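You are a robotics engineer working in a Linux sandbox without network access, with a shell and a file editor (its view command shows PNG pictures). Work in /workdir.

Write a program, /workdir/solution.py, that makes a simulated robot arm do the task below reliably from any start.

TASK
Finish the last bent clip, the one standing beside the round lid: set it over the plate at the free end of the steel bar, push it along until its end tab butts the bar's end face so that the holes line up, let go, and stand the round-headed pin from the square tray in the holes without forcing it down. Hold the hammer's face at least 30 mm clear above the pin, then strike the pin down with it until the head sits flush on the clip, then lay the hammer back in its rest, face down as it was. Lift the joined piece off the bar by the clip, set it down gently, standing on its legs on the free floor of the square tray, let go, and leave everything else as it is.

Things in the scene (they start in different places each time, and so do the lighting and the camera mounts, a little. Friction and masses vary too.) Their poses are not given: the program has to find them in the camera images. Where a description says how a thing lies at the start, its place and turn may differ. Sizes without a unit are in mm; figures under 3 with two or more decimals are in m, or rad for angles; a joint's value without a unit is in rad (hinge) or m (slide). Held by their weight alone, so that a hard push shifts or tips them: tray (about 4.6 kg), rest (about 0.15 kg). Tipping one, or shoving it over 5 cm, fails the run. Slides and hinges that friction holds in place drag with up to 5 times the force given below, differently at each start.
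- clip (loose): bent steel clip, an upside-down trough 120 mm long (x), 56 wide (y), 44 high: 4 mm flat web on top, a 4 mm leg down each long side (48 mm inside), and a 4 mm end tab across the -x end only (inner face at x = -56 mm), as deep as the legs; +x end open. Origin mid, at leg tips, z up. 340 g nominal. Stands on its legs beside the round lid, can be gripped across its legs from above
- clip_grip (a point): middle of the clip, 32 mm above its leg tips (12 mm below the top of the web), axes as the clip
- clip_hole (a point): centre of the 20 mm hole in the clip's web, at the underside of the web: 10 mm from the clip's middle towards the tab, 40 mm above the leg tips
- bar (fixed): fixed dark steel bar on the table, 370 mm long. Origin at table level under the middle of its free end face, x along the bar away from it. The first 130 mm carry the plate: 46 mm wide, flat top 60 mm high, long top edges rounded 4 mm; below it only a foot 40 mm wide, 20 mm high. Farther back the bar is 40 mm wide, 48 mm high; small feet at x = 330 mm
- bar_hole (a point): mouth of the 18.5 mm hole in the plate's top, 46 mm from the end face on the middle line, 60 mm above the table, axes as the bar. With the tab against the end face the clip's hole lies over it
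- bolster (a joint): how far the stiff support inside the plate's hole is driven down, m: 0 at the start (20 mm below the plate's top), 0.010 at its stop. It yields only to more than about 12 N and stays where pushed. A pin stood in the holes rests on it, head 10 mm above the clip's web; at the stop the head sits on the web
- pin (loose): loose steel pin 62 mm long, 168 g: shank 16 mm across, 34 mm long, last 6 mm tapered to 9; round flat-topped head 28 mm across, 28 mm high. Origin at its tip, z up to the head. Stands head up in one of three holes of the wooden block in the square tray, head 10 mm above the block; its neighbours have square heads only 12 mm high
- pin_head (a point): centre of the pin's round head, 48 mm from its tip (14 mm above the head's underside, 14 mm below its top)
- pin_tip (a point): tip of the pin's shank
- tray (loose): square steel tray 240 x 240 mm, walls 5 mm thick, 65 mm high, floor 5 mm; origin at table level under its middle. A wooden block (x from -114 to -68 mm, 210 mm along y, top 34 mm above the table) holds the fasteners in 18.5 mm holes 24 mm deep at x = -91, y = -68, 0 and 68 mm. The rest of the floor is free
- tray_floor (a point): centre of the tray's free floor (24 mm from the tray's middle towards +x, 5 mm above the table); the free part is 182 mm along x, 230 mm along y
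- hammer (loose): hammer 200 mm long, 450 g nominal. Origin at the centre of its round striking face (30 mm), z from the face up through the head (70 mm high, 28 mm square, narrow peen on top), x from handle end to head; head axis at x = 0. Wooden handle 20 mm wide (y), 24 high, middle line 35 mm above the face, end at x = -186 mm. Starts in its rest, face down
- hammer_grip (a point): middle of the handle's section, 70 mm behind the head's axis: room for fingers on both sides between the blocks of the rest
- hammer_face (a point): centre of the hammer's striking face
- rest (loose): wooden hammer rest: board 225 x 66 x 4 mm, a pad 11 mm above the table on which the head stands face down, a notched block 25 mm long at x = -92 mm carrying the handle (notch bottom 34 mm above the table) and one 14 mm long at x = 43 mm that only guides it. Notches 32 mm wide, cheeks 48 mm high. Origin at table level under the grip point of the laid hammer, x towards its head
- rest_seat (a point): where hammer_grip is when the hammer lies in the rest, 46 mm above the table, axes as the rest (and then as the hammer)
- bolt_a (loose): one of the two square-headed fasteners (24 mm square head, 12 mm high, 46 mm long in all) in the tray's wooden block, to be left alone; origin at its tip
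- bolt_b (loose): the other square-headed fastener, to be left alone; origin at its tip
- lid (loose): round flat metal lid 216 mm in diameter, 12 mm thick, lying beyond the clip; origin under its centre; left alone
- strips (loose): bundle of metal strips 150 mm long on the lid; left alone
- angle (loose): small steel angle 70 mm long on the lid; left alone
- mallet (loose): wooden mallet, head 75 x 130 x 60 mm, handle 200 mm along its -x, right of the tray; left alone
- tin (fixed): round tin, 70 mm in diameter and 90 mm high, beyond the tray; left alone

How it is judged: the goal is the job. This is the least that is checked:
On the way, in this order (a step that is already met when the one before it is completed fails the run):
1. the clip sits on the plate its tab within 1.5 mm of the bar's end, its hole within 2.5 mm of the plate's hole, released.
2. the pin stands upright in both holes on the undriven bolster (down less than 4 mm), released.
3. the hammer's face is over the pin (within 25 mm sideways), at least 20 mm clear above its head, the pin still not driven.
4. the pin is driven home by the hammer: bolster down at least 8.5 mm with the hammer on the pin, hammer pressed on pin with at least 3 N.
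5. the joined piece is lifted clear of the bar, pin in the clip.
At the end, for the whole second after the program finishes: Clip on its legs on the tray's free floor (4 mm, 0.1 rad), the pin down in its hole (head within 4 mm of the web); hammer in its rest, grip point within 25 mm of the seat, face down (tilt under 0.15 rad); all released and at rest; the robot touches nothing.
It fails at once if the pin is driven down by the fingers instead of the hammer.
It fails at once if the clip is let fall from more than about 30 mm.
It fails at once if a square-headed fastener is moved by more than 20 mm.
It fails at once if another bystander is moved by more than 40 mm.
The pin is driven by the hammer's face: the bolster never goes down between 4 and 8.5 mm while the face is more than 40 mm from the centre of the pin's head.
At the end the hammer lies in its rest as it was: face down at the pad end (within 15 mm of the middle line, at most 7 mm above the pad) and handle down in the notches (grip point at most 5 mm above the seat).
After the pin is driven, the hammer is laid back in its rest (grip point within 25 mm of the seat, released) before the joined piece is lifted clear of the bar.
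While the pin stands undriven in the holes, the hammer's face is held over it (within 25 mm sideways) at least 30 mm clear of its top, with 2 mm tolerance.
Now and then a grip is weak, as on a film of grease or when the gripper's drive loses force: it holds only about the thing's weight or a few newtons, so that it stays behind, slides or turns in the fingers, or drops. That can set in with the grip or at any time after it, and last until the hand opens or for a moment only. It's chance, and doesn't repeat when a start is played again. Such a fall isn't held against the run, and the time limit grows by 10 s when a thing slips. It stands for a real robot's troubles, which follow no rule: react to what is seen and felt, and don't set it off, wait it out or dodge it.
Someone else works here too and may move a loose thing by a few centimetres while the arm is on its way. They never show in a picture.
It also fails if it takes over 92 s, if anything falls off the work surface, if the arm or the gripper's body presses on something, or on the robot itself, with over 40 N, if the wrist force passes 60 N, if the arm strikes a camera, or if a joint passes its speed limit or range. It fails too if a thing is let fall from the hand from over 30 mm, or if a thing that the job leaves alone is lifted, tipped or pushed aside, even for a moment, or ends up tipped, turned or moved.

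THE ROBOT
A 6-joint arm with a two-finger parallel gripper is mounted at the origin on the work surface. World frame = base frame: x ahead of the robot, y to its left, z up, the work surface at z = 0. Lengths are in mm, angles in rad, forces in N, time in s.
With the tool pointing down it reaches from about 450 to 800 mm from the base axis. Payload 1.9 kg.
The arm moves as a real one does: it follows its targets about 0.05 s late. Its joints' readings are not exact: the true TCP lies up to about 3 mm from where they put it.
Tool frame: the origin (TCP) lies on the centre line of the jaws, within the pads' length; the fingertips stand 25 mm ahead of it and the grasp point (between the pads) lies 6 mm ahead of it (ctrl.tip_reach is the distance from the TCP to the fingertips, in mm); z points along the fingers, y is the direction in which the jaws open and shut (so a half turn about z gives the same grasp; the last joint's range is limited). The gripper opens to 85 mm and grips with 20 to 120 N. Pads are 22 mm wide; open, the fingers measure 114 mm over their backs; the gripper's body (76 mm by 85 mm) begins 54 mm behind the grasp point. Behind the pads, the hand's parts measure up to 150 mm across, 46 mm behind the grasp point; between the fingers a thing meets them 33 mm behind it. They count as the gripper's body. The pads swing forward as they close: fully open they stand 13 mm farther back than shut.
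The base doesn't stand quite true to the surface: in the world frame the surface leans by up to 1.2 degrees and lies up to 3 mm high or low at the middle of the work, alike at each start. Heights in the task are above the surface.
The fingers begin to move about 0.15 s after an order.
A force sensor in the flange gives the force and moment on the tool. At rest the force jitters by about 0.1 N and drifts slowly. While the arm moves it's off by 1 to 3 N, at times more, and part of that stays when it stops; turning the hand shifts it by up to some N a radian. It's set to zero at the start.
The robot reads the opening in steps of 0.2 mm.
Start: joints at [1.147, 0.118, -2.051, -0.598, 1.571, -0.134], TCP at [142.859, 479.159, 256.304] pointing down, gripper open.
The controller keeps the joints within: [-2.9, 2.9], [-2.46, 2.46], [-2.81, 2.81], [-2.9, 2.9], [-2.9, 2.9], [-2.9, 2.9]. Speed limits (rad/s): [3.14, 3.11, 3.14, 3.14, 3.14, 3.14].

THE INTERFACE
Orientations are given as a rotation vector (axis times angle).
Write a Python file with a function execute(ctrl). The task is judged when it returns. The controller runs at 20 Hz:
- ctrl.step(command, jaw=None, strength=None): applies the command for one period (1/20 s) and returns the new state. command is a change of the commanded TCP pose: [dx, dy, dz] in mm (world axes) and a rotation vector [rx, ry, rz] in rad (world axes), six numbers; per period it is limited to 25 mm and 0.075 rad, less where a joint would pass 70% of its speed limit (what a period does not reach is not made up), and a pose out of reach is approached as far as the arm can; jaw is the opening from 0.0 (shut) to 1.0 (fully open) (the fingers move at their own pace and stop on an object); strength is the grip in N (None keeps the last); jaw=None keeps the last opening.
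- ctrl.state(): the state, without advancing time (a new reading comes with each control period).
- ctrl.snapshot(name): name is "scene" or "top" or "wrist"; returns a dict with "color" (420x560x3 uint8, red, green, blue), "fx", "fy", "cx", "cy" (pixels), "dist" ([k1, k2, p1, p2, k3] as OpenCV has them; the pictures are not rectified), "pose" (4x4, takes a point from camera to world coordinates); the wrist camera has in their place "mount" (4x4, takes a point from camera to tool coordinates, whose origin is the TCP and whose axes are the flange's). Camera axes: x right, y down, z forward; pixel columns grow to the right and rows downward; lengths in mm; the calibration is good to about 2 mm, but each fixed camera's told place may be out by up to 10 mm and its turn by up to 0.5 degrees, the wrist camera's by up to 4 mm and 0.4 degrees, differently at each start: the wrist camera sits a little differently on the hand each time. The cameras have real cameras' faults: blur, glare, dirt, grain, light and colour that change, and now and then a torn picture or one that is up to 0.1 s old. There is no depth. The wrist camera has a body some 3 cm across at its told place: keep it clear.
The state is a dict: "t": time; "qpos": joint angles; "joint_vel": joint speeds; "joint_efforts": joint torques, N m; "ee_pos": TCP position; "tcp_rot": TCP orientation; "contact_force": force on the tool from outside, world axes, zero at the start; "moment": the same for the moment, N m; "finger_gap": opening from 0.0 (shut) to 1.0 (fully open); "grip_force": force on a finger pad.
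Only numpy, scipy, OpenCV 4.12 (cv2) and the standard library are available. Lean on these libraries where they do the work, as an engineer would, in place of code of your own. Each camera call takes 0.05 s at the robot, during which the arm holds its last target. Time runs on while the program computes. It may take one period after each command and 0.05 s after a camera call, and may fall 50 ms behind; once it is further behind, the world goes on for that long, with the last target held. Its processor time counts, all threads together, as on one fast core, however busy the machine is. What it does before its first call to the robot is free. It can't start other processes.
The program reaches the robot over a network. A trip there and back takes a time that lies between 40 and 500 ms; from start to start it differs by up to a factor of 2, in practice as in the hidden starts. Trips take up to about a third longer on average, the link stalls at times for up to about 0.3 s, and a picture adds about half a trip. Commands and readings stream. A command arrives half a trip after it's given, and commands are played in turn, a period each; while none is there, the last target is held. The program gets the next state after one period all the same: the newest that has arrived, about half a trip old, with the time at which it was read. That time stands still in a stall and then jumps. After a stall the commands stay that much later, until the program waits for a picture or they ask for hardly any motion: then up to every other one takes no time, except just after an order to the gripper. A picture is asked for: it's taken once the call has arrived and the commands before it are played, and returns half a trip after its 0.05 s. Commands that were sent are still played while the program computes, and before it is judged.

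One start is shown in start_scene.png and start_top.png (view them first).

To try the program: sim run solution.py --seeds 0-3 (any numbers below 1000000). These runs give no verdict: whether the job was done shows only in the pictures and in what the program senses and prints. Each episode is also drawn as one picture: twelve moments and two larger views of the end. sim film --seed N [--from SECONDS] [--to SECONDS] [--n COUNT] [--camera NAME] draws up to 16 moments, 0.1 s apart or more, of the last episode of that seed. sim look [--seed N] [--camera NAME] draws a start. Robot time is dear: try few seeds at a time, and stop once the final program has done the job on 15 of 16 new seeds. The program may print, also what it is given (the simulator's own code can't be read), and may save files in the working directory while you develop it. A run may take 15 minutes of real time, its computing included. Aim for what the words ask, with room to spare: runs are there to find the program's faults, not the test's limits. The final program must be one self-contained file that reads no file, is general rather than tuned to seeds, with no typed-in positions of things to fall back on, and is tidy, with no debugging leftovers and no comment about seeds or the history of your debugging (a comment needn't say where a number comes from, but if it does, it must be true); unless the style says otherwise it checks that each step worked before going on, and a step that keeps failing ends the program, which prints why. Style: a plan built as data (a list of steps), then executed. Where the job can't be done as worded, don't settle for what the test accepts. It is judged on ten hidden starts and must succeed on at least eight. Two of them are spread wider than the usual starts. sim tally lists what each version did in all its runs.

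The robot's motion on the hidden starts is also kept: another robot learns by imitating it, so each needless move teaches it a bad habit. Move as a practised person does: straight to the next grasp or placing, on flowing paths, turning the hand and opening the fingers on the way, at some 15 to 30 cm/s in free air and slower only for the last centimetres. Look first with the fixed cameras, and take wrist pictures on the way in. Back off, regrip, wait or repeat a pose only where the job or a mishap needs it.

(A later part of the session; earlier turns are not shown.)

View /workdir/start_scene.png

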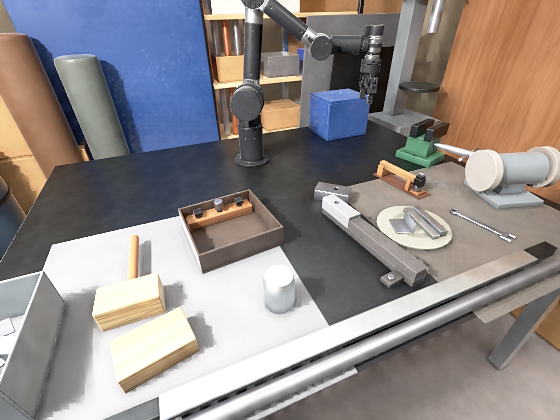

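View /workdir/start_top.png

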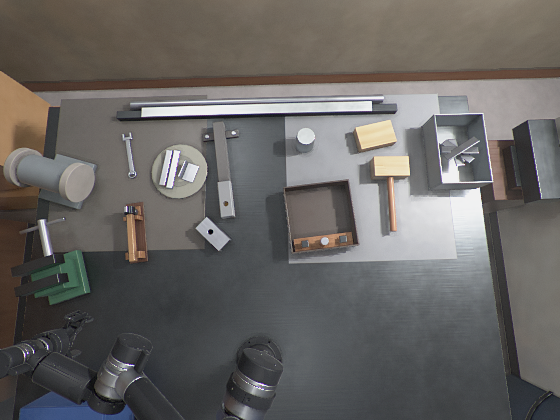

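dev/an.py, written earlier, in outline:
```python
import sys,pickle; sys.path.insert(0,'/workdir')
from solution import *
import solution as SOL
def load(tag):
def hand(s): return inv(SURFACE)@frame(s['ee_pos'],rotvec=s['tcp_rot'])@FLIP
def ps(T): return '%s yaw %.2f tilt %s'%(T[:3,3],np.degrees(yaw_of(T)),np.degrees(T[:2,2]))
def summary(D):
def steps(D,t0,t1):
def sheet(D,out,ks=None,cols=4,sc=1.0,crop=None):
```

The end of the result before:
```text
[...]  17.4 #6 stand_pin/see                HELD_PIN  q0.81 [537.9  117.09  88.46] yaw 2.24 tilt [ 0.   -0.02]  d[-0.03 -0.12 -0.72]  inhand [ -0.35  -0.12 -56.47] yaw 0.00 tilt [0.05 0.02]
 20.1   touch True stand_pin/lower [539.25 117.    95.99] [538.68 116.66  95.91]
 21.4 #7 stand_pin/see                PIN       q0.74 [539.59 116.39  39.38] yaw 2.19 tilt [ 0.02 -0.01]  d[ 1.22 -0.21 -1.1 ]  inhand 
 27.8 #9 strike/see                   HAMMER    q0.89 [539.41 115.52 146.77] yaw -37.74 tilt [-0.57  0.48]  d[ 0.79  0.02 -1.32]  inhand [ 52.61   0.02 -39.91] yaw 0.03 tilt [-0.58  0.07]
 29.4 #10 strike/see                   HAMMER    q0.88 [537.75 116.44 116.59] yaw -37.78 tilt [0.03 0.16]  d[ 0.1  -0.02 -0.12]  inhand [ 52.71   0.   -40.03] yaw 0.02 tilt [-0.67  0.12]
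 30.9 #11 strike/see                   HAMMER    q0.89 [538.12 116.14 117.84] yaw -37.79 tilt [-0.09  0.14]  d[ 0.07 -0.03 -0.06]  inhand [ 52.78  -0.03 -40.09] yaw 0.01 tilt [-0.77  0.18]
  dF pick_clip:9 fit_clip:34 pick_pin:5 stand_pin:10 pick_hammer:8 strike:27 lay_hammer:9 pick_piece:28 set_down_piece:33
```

```bash
cd /workdir && python3 -c "
import sys; sys.path.insert(0,'dev')
from an import *
D=load('c_102'); sheet(D,'m.png',ks=[9,10,13,15],cols=2,sc=2,crop=(100,460,20,330))
for t in 'b_4 b_5 b_6 b_9 b_10 b_11 c_100 c_101 c_102 c_103'.split():
    D=load(t)
    for r in D['all']:
        if r[0]=='fit' and r[1]=='HAMMER' and r[9]=='inhand':
            s=D['snap'][r[2]][2]; H=inv(hand(s))@r[5]; print(t,r[8][:10],'q%.2f'%r[6],ps(H),apply(inv(H),(0,0,0)))
        if r[0]=='touch' and 'hammer' in r[5]: print('    ',r[5],r[1],r[2][2,3].round(1))
"
```

View /workdir/m.png

```text
     pick_hammer/take False 49.1
b_4 strike/see q0.81 [ 52.79   0.37 -41.3 ] yaw 0.15 tilt [-0.32 -0.02] [-52.55  -0.21  41.6 ]
b_4 strike/see q0.79 [ 53.37   0.47 -41.62] yaw 0.17 tilt [-1.   -0.06] [-52.64  -0.26  42.55]
b_4 lay_hammer q0.85 [ 54.09   0.35 -41.07] yaw 0.11 tilt [-1.47 -0.13] [-53.02  -0.15  42.44]
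     lay_hammer/lower False 50.9
     pick_hammer/take False 48.8
     lay_hammer/lower True 50.7
     pick_hammer/take False 49.2
     lay_hammer/lower True 50.3
     pick_hammer/take False 49.2
b_9 strike/see q0.85 [ 51.26  -0.23 -39.4 ] yaw -0.07 tilt [0.9  0.02] [-51.88   0.16  38.59]
b_9 strike/see q0.90 [ 50.88  -0.2  -39.69] yaw -0.04 tilt [1.26 0.04] [-51.75   0.13  38.55]
b_9 lay_hammer q0.77 [ 52.72  -0.15 -40.16] yaw -0.02 tilt [-0.85  0.02] [-52.11   0.13  40.94]
     lay_hammer/lower True 50.1
     pick_hammer/take False 49.2
b_10 strike/see q0.76 [ 51.63   0.16 -40.4 ] yaw 0.07 tilt [0.19 0.04] [-51.77  -0.12  40.22]
b_10 strike/see q0.79 [ 51.93   0.24 -40.72] yaw 0.10 tilt [-0.17  0.03] [-51.81  -0.17  40.87]
b_10 lay_hammer q0.91 [ 52.85   0.27 -40.83] yaw 0.12 tilt [-1.03  0.08] [-52.11  -0.22  41.78]
     lay_hammer/lower False 50.3
     pick_hammer/take False 48.7
b_10 strike/see q0.77 [ 51.8    0.13 -40.14] yaw 0.06 tilt [0.09 0.04] [-51.86  -0.1   40.06]
b_10 strike/see q0.78 [ 51.82   0.17 -40.35] yaw 0.08 tilt [0.02 0.04] [-51.83  -0.13  40.33]
b_10 lay_hammer q0.88 [ 52.64   0.2  -40.47] yaw 0.11 tilt [-0.77  0.09] [-52.09  -0.16  41.17]
     lay_hammer/lower True 49.6
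     pick_hammer/take False 48.9
b_11 strike/see q0.90 [ 53.41  -0.11 -39.5 ] yaw -0.02 tilt [-1.35  0.08] [-52.47   0.04  40.75]
b_11 strike/see q0.91 [ 53.84  -0.17 -39.6 ] yaw -0.03 tilt [-1.77  0.16] [-52.59   0.03  41.25]
b_11 lay_hammer q0.94 [ 54.04  -0.25 -39.5 ] yaw -0.04 tilt [-1.93  0.25] [-52.68   0.03  41.3 ]
     lay_hammer/lower True 50.9
     pick_hammer/take False 48.9
c_100 strike/see q0.85 [ 52.    -0.11 -39.29] yaw -0.02 tilt [-0.12  0.02] [-51.92   0.08  39.4 ]
c_100 strike/see q0.82 [ 52.11  -0.09 -39.37] yaw 0.02 tilt [-0.23  0.04] [-51.95   0.08  39.59]
c_100 lay_hammer q0.89 [ 51.85  -0.07 -39.98] yaw 0.06 tilt [0.02 0.1 ] [-51.87   0.05  39.96]
     lay_hammer/lower True 49.4
     pick_hammer/take False 49.2
c_101 strike/see q0.89 [ 52.61   0.02 -39.91] yaw 0.03 tilt [-0.58  0.07] [-52.2   -0.04  40.44]
c_101 strike/see q0.88 [ 52.71   0.   -40.03] yaw 0.02 tilt [-0.67  0.12] [-52.24  -0.07  40.65]
c_101 strike/see q0.89 [ 52.78  -0.03 -40.09] yaw 0.01 tilt [-0.77  0.18] [-52.24  -0.09  40.79]
c_101 lay_hammer q0.93 [ 48.58   0.17 -41.38] yaw 0.14 tilt [2.36 0.15] [-50.25  -0.15  39.34]
     lay_hammer/lower True 52.9
     pick_hammer/take False 49.0
c_102 strike/see q0.64 [ 47.74   0.05 -44.43] yaw 0.03 tilt [ 5.76 -0.05] [-51.96   0.01  39.41]
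c_102 lay_hammer q0.85 [ 50.51   0.66 -46.78] yaw 0.27 tilt [2.69 0.02] [-52.65  -0.43  44.36]
     lay_hammer/lower False 52.4
     pick_hammer/take False 48.4
c_102 strike/see q0.66 [ 52.45   0.02 -40.5 ] yaw -0.00 tilt [-0.4  -0.02] [-52.16  -0.01  40.87]
c_102 strike/see q0.69 [ 52.41   0.13 -40.68] yaw 0.04 tilt [-0.41 -0.04] [-52.12  -0.07  41.06]
c_102 lay_hammer q0.82 [ 54.81   0.7  -42.06] yaw 0.27 tilt [-2.87 -0.  ] [-52.63  -0.46  44.75]
     lay_hammer/lower False 52.6
     pick_hammer/take False 49.1
     pick_hammer/take False 49.1
c_103 strike/see q0.76 [ 52.26  -0.13 -40.22] yaw -0.05 tilt [-0.34 -0.07] [-52.02   0.14  40.52]
c_103 strike/see q0.78 [ 52.62  -0.05 -40.43] yaw -0.03 tilt [-0.72 -0.12] [-52.11   0.1   41.09]
c_103 lay_hammer q0.90 [ 53.35   0.14 -41.18] yaw 0.00 tilt [-1.44 -0.13] [-52.29  -0.04  42.5 ]
     lay_hammer/lower False 51.1
```

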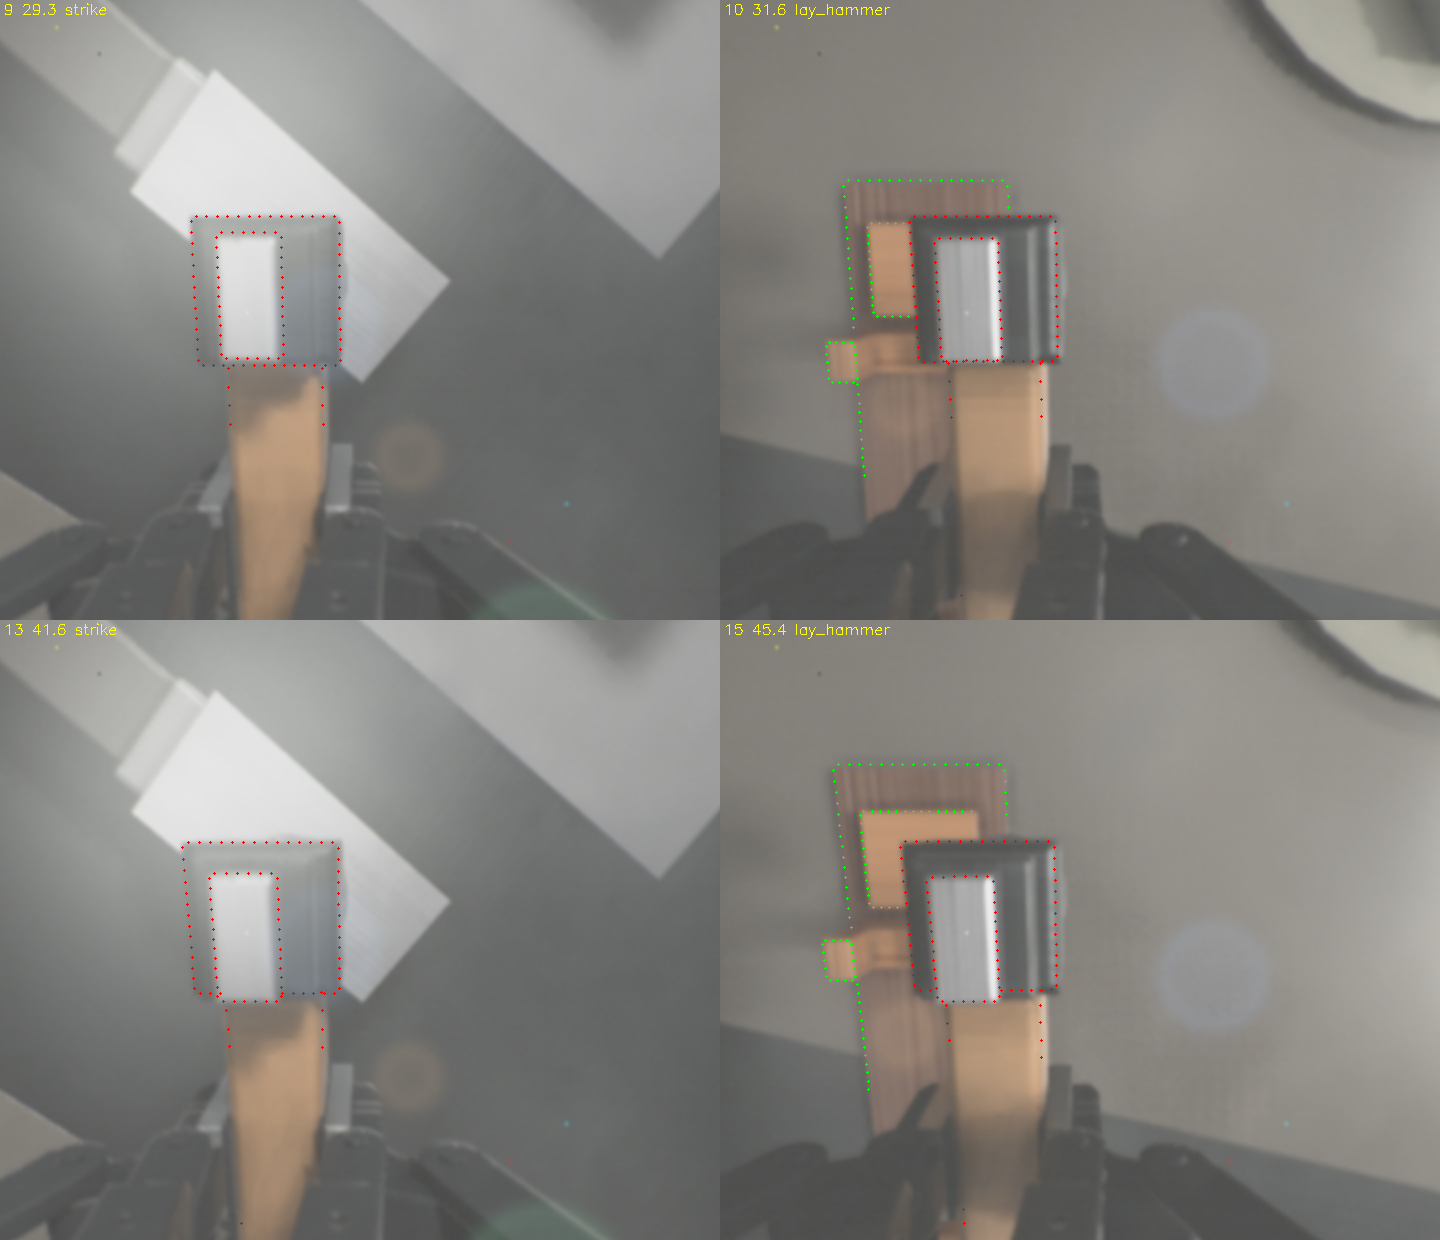

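```bash
cd /workdir && cat > dev/t8.py <<'EOF'
import sys; sys.path.insert(0,'dev')
from an import *
for t in 'b_4 b_9 b_10 b_11 c_100 c_101 c_102 c_103'.split():
    D=load(t); g=None
    for r in D['all']:
        if r[0]=='fit' and r[1]=='HAMMER' and r[9]=='inhand':
            n,p,s,_,_=D['snap'][r[2]]; h=hand(s)
            if g is None: g=inv(h)@r[4]
            v=View(p,r[3]); v.block(h,hand_boxes(s['finger_gap']*85)); pv=(inv(g)@frame((0,0,-6)))[:3,3]
            o=[]
            for d in ((1.5,.3,3,.003,.04,.004),(1.5,.3,.1,.003,.04,.004),(.3,.3,.1,.003,.04,.004)):
                T,q=fit(v,HAMMER,h@g,d,(5,3,2),pv); H=inv(h)@T
                o.append('q%.2f p%5.1f face %s o %s'%(q,np.degrees(H[0,2]),H[[0,2],3].round(1),inv(H)[[0,2],3].round(1)))
            print(t,r[8][:6],' | '.join(o))
EOF
python3 dev/t8.py
```

```text
b_4 strike q0.81 p -0.3 face [ 52.8 -41.3] o [-52.6  41.6] | q0.75 p  1.6 face [ 51. -40.] o [-52.1  38.6] | q0.74 p  1.5 face [ 51.1 -39.9] o [-52.2  38.6]
b_4 strike q0.80 p -0.6 face [ 53.  -41.4] o [-52.6  42. ] | q0.73 p  1.7 face [ 51. -40.] o [-52.1  38.6] | q0.73 p  1.6 face [ 51.1 -40. ] o [-52.1  38.6]
b_4 lay_ha q0.79 p -0.5 face [ 53.2 -40.6] o [-52.9  41.1] | q0.72 p  1.2 face [ 51.6 -39.7] o [-52.5  38.5] | q0.72 p  1.5 face [ 51.3 -39.9] o [-52.3  38.5]
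b_9 strike q0.85 p  0.9 face [ 51.3 -39.4] o [-51.9  38.6] | q0.85 p  0.9 face [ 51.2 -39.4] o [-51.9  38.6] | q0.86 p  0.7 face [ 51.5 -39.2] o [-52.   38.6]
b_9 strike q0.90 p  0.9 face [ 51.2 -39.8] o [-51.8  39. ] | q0.90 p  1.1 face [ 51.  -39.6] o [-51.8  38.6] | q0.91 p  0.8 face [ 51.4 -39.3] o [-52.   38.6]
b_9 lay_ha q0.78 p -1.2 face [ 53.1 -40.1] o [-52.2  41.2] | q0.71 p  0.8 face [ 51.5 -39.3] o [-52.   38.6] | q0.70 p  0.5 face [ 51.8 -39.1] o [-52.1  38.6]
b_10 strike q0.76 p  0.2 face [ 51.6 -40.4] o [-51.8  40.2] | q0.81 p  1.7 face [ 50.3 -40. ] o [-51.5  38.5] | q0.82 p  1.3 face [ 50.8 -39.6] o [-51.7  38.5]
b_10 strike q0.80 p  0.1 face [ 51.7 -40.6] o [-51.8  40.5] | q0.81 p  2.0 face [ 50.  -40.3] o [-51.4  38.5] | q0.81 p  1.3 face [ 50.8 -39.6] o [-51.6  38.5]
b_10 lay_ha q0.84 p -0.4 face [ 52.3 -40.5] o [-52.   40.8] | q0.85 p  1.1 face [ 51.  -39.5] o [-51.8  38.5] | q0.84 p  1.0 face [ 51.1 -39.4] o [-51.8  38.5]
b_10 strike q0.77 p  0.1 face [ 51.8 -40.2] o [-51.9  40.1] | q0.79 p  1.2 face [ 50.8 -39.6] o [-51.6  38.5] | q0.79 p  1.1 face [ 51.  -39.4] o [-51.7  38.5]
b_10 strike q0.78 p  0.2 face [ 51.6 -40.2] o [-51.8  40. ] | q0.82 p  1.6 face [ 50.3 -39.9] o [-51.5  38.5] | q0.79 p  1.1 face [ 50.9 -39.5] o [-51.7  38.5]
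b_10 lay_ha q0.86 p -0.3 face [ 52.2 -40.2] o [-52.   40.4] | q0.86 p  1.0 face [ 51.1 -39.4] o [-51.8  38.5] | q0.86 p  0.9 face [ 51.2 -39.3] o [-51.9  38.5]
b_11 strike q0.90 p -1.4 face [ 53.4 -39.5] o [-52.5  40.8] | q0.86 p  0.6 face [ 51.7 -39.1] o [-52.1  38.6] | q0.86 p  0.7 face [ 51.6 -39.2] o [-52.   38.6]
b_11 strike q0.91 p -1.4 face [ 53.5 -39.5] o [-52.5  40.8] | q0.85 p  0.8 face [ 51.5 -39.3] o [-52.1  38.6] | q0.86 p  0.9 face [ 51.4 -39.4] o [-52.   38.6]
b_11 lay_ha q0.93 p -1.3 face [ 53.5 -39.2] o [-52.6  40.5] | q0.83 p -0.1 face [ 52.4 -38.5] o [-52.3  38.6] | q0.85 p  0.3 face [ 51.9 -38.9] o [-52.1  38.6]
c_100 strike q0.85 p -0.1 face [ 52.  -39.3] o [-51.9  39.4] | q0.86 p  0.4 face [ 51.6 -38.9] o [-51.8  38.6] | q0.86 p  0.4 face [ 51.5 -39. ] o [-51.8  38.6]
c_100 strike q0.83 p -0.2 face [ 52.1 -39.4] o [-51.9  39.6] | q0.85 p  0.3 face [ 51.6 -38.9] o [-51.8  38.6] | q0.85 p  0.4 face [ 51.5 -39. ] o [-51.8  38.6]
c_100 lay_ha q0.89 p  0.2 face [ 51.7 -39.9] o [-51.8  39.7] | q0.88 p  0.9 face [ 51.1 -39.4] o [-51.7  38.6] | q0.88 p  0.9 face [ 51.1 -39.4] o [-51.7  38.6]
c_101 strike q0.89 p -0.6 face [ 52.6 -39.9] o [-52.2  40.4] | q0.84 p  0.7 face [ 51.5 -39.2] o [-51.9  38.6] | q0.83 p  0.7 face [ 51.4 -39.2] o [-51.9  38.6]
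c_101 strike q0.88 p -0.5 face [ 52.6 -39.9] o [-52.2  40.4] | q0.83 p  0.6 face [ 51.5 -39.2] o [-52.   38.6] | q0.84 p  0.7 face [ 51.5 -39.2] o [-51.9  38.6]
c_101 strike q0.89 p -0.6 face [ 52.6 -40. ] o [-52.2  40.5] | q0.79 p  0.7 face [ 51.5 -39.2] o [-52.   38.6] | q0.79 p  0.8 face [ 51.4 -39.3] o [-51.9  38.6]
c_101 lay_ha q0.90 p  2.1 face [ 48.8 -41.3] o [-50.3  39.5] | q0.84 p  2.4 face [ 48.7 -40.7] o [-50.3  38.7] | q0.67 p  0.2 face [ 51.5 -38.8] o [-51.7  38.6]
c_102 strike q0.50 p  0.1 face [ 53.1 -36.3] o [-53.1  36.2] | q0.47 p -1.3 face [ 54.4 -37.4] o [-53.5  38.7] | q0.48 p  3.3 face [ 50.1 -41.6] o [-52.5  38.6]
c_102 lay_ha q0.89 p  2.7 face [ 50.5 -46.3] o [-52.6  43.9] | q0.73 p  5.2 face [ 48.4 -43.2] o [-52.1  38.7] | q0.73 p  5.0 face [ 48.7 -43. ] o [-52.2  38.7]
c_102 strike q0.66 p -0.4 face [ 52.4 -40.5] o [-52.1  40.9] | q0.60 p  1.0 face [ 51.2 -39.5] o [-51.9  38.6] | q0.59 p  0.8 face [ 51.4 -39.4] o [-52.   38.6]
c_102 strike q0.70 p -0.3 face [ 52.3 -40.6] o [-52.1  40.8] | q0.66 p  1.0 face [ 51.1 -39.6] o [-51.8  38.6] | q0.64 p  0.9 face [ 51.3 -39.4] o [-51.9  38.7]
c_102 lay_ha q0.75 p -1.7 face [ 53.4 -41.8] o [-52.2  43.3] | q0.68 p  0.5 face [ 51.8 -39.1] o [-52.2  38.6] | q0.67 p  0.6 face [ 51.7 -39.2] o [-52.1  38.6]
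c_103 strike q0.76 p -0.3 face [ 52.3 -40.2] o [-52.   40.5] | q0.79 p  1.0 face [ 51.1 -39.5] o [-51.8  38.6] | q0.79 p  0.8 face [ 51.3 -39.4] o [-51.8  38.6]
c_103 strike q0.77 p -0.5 face [ 52.4 -40.4] o [-52.1  40.9] | q0.75 p  1.6 face [ 50.5 -40. ] o [-51.6  38.6] | q0.77 p  1.0 face [ 51.1 -39.5] o [-51.8  38.6]
c_103 lay_ha q0.85 p -0.3 face [ 52.3 -40.8] o [-52.1  41.1] | q0.82 p  1.5 face [ 50.7 -40. ] o [-51.7  38.6] | q0.82 p  1.3 face [ 50.9 -39.8] o [-51.8  38.6]
```

```bash
cd /workdir && python3 dev/an.py c_101 27.8 30.5 | cut -c1-130 | grep blow; python3 -c "
import sys; sys.path.insert(0,'dev')
from an import *
for t in 'c_100 c_102 c_103'.split():
    D=load(t); print(t)
    for c,s in zip(D['cmd'],D['step']):
        if 'blow' in s[4]: print('%.2f'%s[3]['t'],c[2].round(1),s[3]['ee_pos']-c,s[3]['contact_force'])
"
```

```text
27.88 [496.26 147.26 183.35] [ 0.43 -0.21  6.43] F [ 7.3  -4.32 -4.33] M [0.16 0.24 0.2 ] gap 18.3 gf 117 strike/blow/advance/tick
27.91 [496.25 147.34 173.36] [ 0.42 -0.29 16.4 ] F [ 7.6  -4.04 -3.77] M [0.16 0.21 0.21] gap 18.3 gf 117 strike/blow/advance/tick
27.97 [496.23 147.44 160.23] [ 0.35 -0.29 27.6 ] F [ 6.74 -5.   -1.96] M [0.1  0.29 0.19] gap 18.3 gf 117 strike/blow/advance/tick
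28.02 [496.22 147.55 146.5 ] [ 1.32  0.04 35.67] F [ 7.72 -4.79 -0.39] M [0.09 0.17 0.19] gap 18.3 gf 117 strike/blow/advance/tick
28.06 [496.21 147.62 137.18] [ 1.83  0.35 36.12] F [ 7.79 -4.85 -0.89] M [0.11 0.14 0.19] gap 18.3 gf 117 strike/blow/advance/tick
28.07 [496.22 147.65 132.81] [ 1.75  0.48 35.97] F [ 7.1  -4.48 -1.92] M [0.16 0.17 0.2 ] gap 18.3 gf 117 strike/blow/advance/tick
28.07 [496.22 147.65 131.56] [ 1.75  0.47 37.21] F [ 7.1  -4.48 -1.92] M [0.16 0.17 0.2 ] gap 18.3 gf 117 strike/blow/advance/tick
28.23 [496.23 147.65 130.92] [-1.62  0.58  3.34] F [ 9.47 -3.44  3.36] M [-0.01 -0.73  0.29] gap 18.3 gf 119 strike/blow/advance/t
28.27 [496.23 147.65 130.88] [-1.58  0.62  3.45] F [ 7.78 -4.4   0.28] M [ 0.03 -0.06  0.23] gap 18.3 gf 118 strike/blow/advance/t
28.32 [496.23 147.65 130.88] [-0.76  0.82  3.8 ] F [ 7.8  -4.05 -3.49] M [0.16 0.22 0.22] gap 18.3 gf 117 strike/blow/advance/tick
28.38 [496.23 147.65 130.88] [0.14 1.13 3.15] F [ 6.89 -4.62 -1.18] M [-0.07  0.2   0.17] gap 18.3 gf 118 strike/blow/advance/tick
28.43 [496.23 147.65 130.88] [0.65 1.1  2.8 ] F [ 5.41 -4.5   6.79] M [-0.18  0.28  0.11] gap 18.3 gf 119 strike/blow/advance/tick
28.47 [496.23 147.65 130.88] [0.88 1.04 2.82] F [ 5.33 -4.19  5.85] M [-0.12  0.28  0.14] gap 18.3 gf 119 strike/blow/advance/tick
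28.52 [496.23 147.65 130.88] [0.94 0.91 2.84] F [ 5.08 -4.21  5.59] M [-0.05  0.29  0.17] gap 18.3 gf 119 strike/blow/advance/tick
29.44 [496.09 147.55 155.88] [-0.44  0.31  4.62] F [ 6.32 -4.17 -4.55] M [0.14 0.2  0.16] gap 18.3 gf 117 strike/blow/advance/tick
29.48 [496.11 147.58 149.11] [-0.43  0.26 11.39] F [ 5.66 -4.65 -4.26] M [0.16 0.28 0.17] gap 18.3 gf 117 strike/blow/advance/tick
29.54 [496.14 147.61 141.75] [ 1.23  0.36 18.11] F [ 6.64 -4.34 -2.37] M [0.14 0.19 0.17] gap 18.3 gf 117 strike/blow/advance/tick
29.57 [496.17 147.64 133.93] [ 2.54  0.45 24.12] F [ 7.37 -4.12 -2.19] M [0.13 0.15 0.2 ] gap 18.3 gf 117 strike/blow/advance/tick
29.64 [496.18 147.65 131.1 ] [ 3.41  0.46 18.31] F [ 7.98 -3.89 -2.86] M [0.12 0.17 0.19] gap 18.3 gf 117 strike/blow/advance/tick
29.68 [496.18 147.65 130.04] [ 2.9   0.39 11.95] F [ 8.25 -3.71 -3.74] M [0.13 0.15 0.22] gap 18.3 gf 117 strike/blow/advance/tick
29.74 [496.19 147.65 129.59] [1.22 0.1  3.73] F [ 1.15 -3.99  8.63] M [0.02 0.56 0.18] gap 18.3 gf 120 strike/blow/advance/tick
29.78 [496.19 147.65 129.59] [2.32 0.17 3.27] F [ 2.79 -5.75 20.32] M [-0.79  0.39  0.03] gap 18.3 gf 121 strike/blow/advance/tick
29.83 [496.19 147.65 129.59] [2.79 0.23 3.64] F [ 4.92 -6.19  7.57] M [-0.47  0.26  0.07] gap 18.3 gf 119 strike/blow/advance/tick
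29.89 [496.19 147.65 129.59] [2.8  0.21 3.65] F [ 4.89 -5.54  8.13] M [-0.49  0.26  0.08] gap 18.3 gf 119 strike/blow/advance/tick
29.94 [496.19 147.65 129.59] [2.79 0.22 3.63] F [ 4.67 -6.2   7.76] M [-0.49  0.25  0.08] gap 18.3 gf 119 strike/blow/advance/tick
29.98 [496.19 147.65 129.59] [2.81 0.21 3.66] F [ 4.91 -5.89  7.79] M [-0.48  0.25  0.09] gap 18.3 gf 119 strike/blow/advance/tick
c_100
31.23 182.4 [0.25 0.96 6.6 ] [-4.75  5.19 -4.12]
31.27 172.4 [ 0.14  0.73 16.31] [-4.77  5.16 -1.47]
31.32 159.2 [ 0.41  0.55 26.95] [-4.44  4.31 -1.56]
31.38 145.4 [ 1.85  0.56 32.64] [-3.49  5.55 -0.01]
31.43 136.0 [ 2.14  0.58 31.73] [-4.57  5.23 -1.23]
31.48 131.5 [ 0.79  0.52 18.06] [-4.74  5.48 -4.43]
31.52 130.3 [-0.68  0.43  7.93] [-4.34  6.95 13.9 ]
31.57 129.6 [-0.5   0.54  1.62] [-18.28  11.75  46.36]
31.62 129.5 [1.66 0.49 1.87] [-10.53   4.24  34.06]
31.68 129.5 [1.84 0.53 2.06] [-10.17   4.03  27.35]
31.73 129.5 [1.84 0.52 2.13] [-9.17  3.3  25.11]
31.78 129.5 [1.86 0.51 2.22] [-8.21  3.   21.28]
31.83 129.5 [1.87 0.51 2.27] [-8.13  3.09 19.92]
31.88 129.5 [1.85 0.52 2.24] [-7.79  3.01 20.15]
c_102
41.65 181.0 [ 0.16 -0.22  6.43] [ 0.9   0.14 -4.06]
41.71 171.0 [ 0.24 -0.35 16.06] [ 0.95  0.08 -2.62]
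41.76 157.8 [ 1.27 -0.58 26.55] [ 0.7  -0.03 -1.73]
41.80 144.1 [ 2.6  -0.69 34.72] [ 1.96  0.72 -0.73]
41.85 134.7 [ 3.1  -0.61 32.15] [ 3.03 -0.72 -1.67]
41.90 130.3 [ 1.78 -0.31 21.09] [ 1.64  0.63 -6.63]
41.96 129.0 [-0.26  0.04  7.51] [0.55 3.83 8.43]
42.01 128.4 [0.36 0.1  2.28] [-10.71   7.51  38.91]
42.06 128.3 [ 2.35 -0.23  2.39] [-6.25  0.02 32.01]
42.11 128.3 [ 2.53 -0.23  2.55] [-4.74 -0.73 24.34]
42.15 128.3 [ 2.56 -0.24  2.58] [-4.52 -1.35 24.15]
42.21 128.3 [ 2.55 -0.23  2.59] [-4.42 -1.57 23.97]
42.26 128.3 [ 2.57 -0.25  2.66] [-4.1  -1.87 22.17]
42.31 128.3 [ 2.57 -0.25  2.66] [-4.02 -1.83 21.54]
c_103
33.49 182.3 [ 0.41 -0.15  6.49] [-5.33 -0.86 -4.28]
33.55 172.3 [ 0.21 -0.24 16.02] [-5.71 -1.16 -2.71]
33.61 159.1 [ 0.53 -0.3  25.61] [-5.55 -0.92 -1.28]
33.66 145.4 [ 1.58 -0.21 32.13] [-5.03 -1.75 -1.42]
33.71 136.0 [ 1.94 -0.11 29.07] [-5.11 -2.02 -2.62]
33.76 131.6 [ 0.78 -0.02 17.97] [-4.31 -2.39 -5.46]
33.80 130.3 [-0.51  0.04  8.05] [-5.68 -0.27 12.8 ]
33.86 129.7 [0.26 0.09 1.81] [-17.28   2.9   48.32]
33.90 129.6 [1.88 0.05 2.28] [-9.84 -3.14 30.46]
33.96 129.6 [2.02 0.04 2.44] [-9.37 -3.2  24.84]
34.01 129.6 [2.02 0.04 2.44] [-9.35 -3.22 24.78]
34.06 129.6 [2.03 0.04 2.5 ] [-8.85 -4.06 22.36]
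34.11 129.6 [2.04 0.04 2.55] [-9.02 -3.96 21.12]
34.16 129.6 [2.03 0.03 2.54] [-8.83 -4.16 21.08]
```

```bash
cd /workdir && python3 -c "
import sys; sys.path.insert(0,'dev')
from an import *
D=load('c_102'); p=D['snap'][0][1]; M=FLIP@np.array(p['mount']); print(M,p['fx'],p['cx'],p['cy'])
for h in (200,250):
  for uv in ((0,0),(559,0),(280,150),(280,210),(280,300),(0,330),(559,330),(280,419)):
    d=M[:3,:3]@np.array([(uv[0]-p['cx'])/p['fx'],(uv[1]-p['cy'])/p['fy'],1]); print(h,uv,(M[:3,3]+d*(-h-M[2,3])/d[2]).round())
for t in 'b_4 b_9 b_10 b_11 c_100 c_101 c_102 c_103'.split():
    D=load(t); print(t,[(f[0],f[4][:2,3].round(),round(np.degrees(yaw_of(f[4])))) for f in D['fit'] if f[7]=='survey' and f[0]!='HAND'])
"
```

View /workdir/pics/film_47_102.png

```text
[[ -0.    -0.96  -0.28  70.2 ]
 [ -1.     0.     0.   -18.06]
 [ -0.     0.28  -0.96 116.82]
 [  0.     0.     0.     1.  ]] 292.0166666666667 279.5 209.5
200 (0, 0) [ 179.  244. -200.]
200 (559, 0) [ 178. -279. -200.]
200 (280, 150) [  42.  -18. -200.]
200 (280, 210) [ -24.  -18. -200.]
200 (280, 300) [-139.  -18. -200.]
200 (0, 330) [-182.  342. -200.]
200 (559, 330) [-182. -376. -200.]
200 (280, 419) [-330.  -18. -200.]
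250 (0, 0) [ 196.  285. -250.]
250 (559, 0) [ 195. -320. -250.]
250 (280, 150) [  38.  -18. -250.]
250 (280, 210) [ -38.  -18. -250.]
250 (280, 300) [-172.  -18. -250.]
250 (0, 330) [-222.  399. -250.]
250 (559, 330) [-222. -433. -250.]
250 (280, 419) [-394.  -18. -250.]
b_4 [('BAR', array([454., 118.]), -8), ('TRAY', array([ 545., -251.]), -1), ('FULL_REST', array([370., 464.]), 2), ('CLIP', array([471., 293.]), -163)]
b_9 [('BAR', array([464.,  73.]), 4), ('TRAY', array([ 600., -233.]), -5), ('FULL_REST', array([472., 437.]), 5), ('CLIP', array([423., 296.]), 89)]
b_10 [('BAR', array([526.,   2.]), -6), ('TRAY', array([ 572., -239.]), -2), ('FULL_REST', array([491., 281.]), -10), ('CLIP', array([463., 107.]), -144)]
b_11 [('BAR', array([416.,  71.]), -8), ('TRAY', array([ 561., -277.]), 0), ('FULL_REST', array([402., 490.]), 28), ('CLIP', array([327., 312.]), 33)]
c_100 [('BAR', array([424.,  45.]), -8), ('TRAY', array([ 563., -357.]), -2), ('FULL_REST', array([456., 453.]), 10), ('CLIP', array([396., 218.]), -160)]
c_101 [('BAR', array([490., 110.]), 2), ('TRAY', array([ 568., -190.]), 2), ('FULL_REST', array([423., 450.]), 8), ('CLIP', array([350., 336.]), 15)]
c_102 [('BAR', array([435.,  -6.]), -3), ('TRAY', array([ 552., -333.]), -1), ('FULL_REST', array([416., 462.]), 15), ('CLIP', array([441., 129.]), -16)]
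c_103 [('BAR', array([452.,  52.]), 6), ('TRAY', array([ 583., -362.]), 3), ('FULL_REST', array([462., 429.]), -19), ('CLIP', array([434., 298.]), 101)]
```

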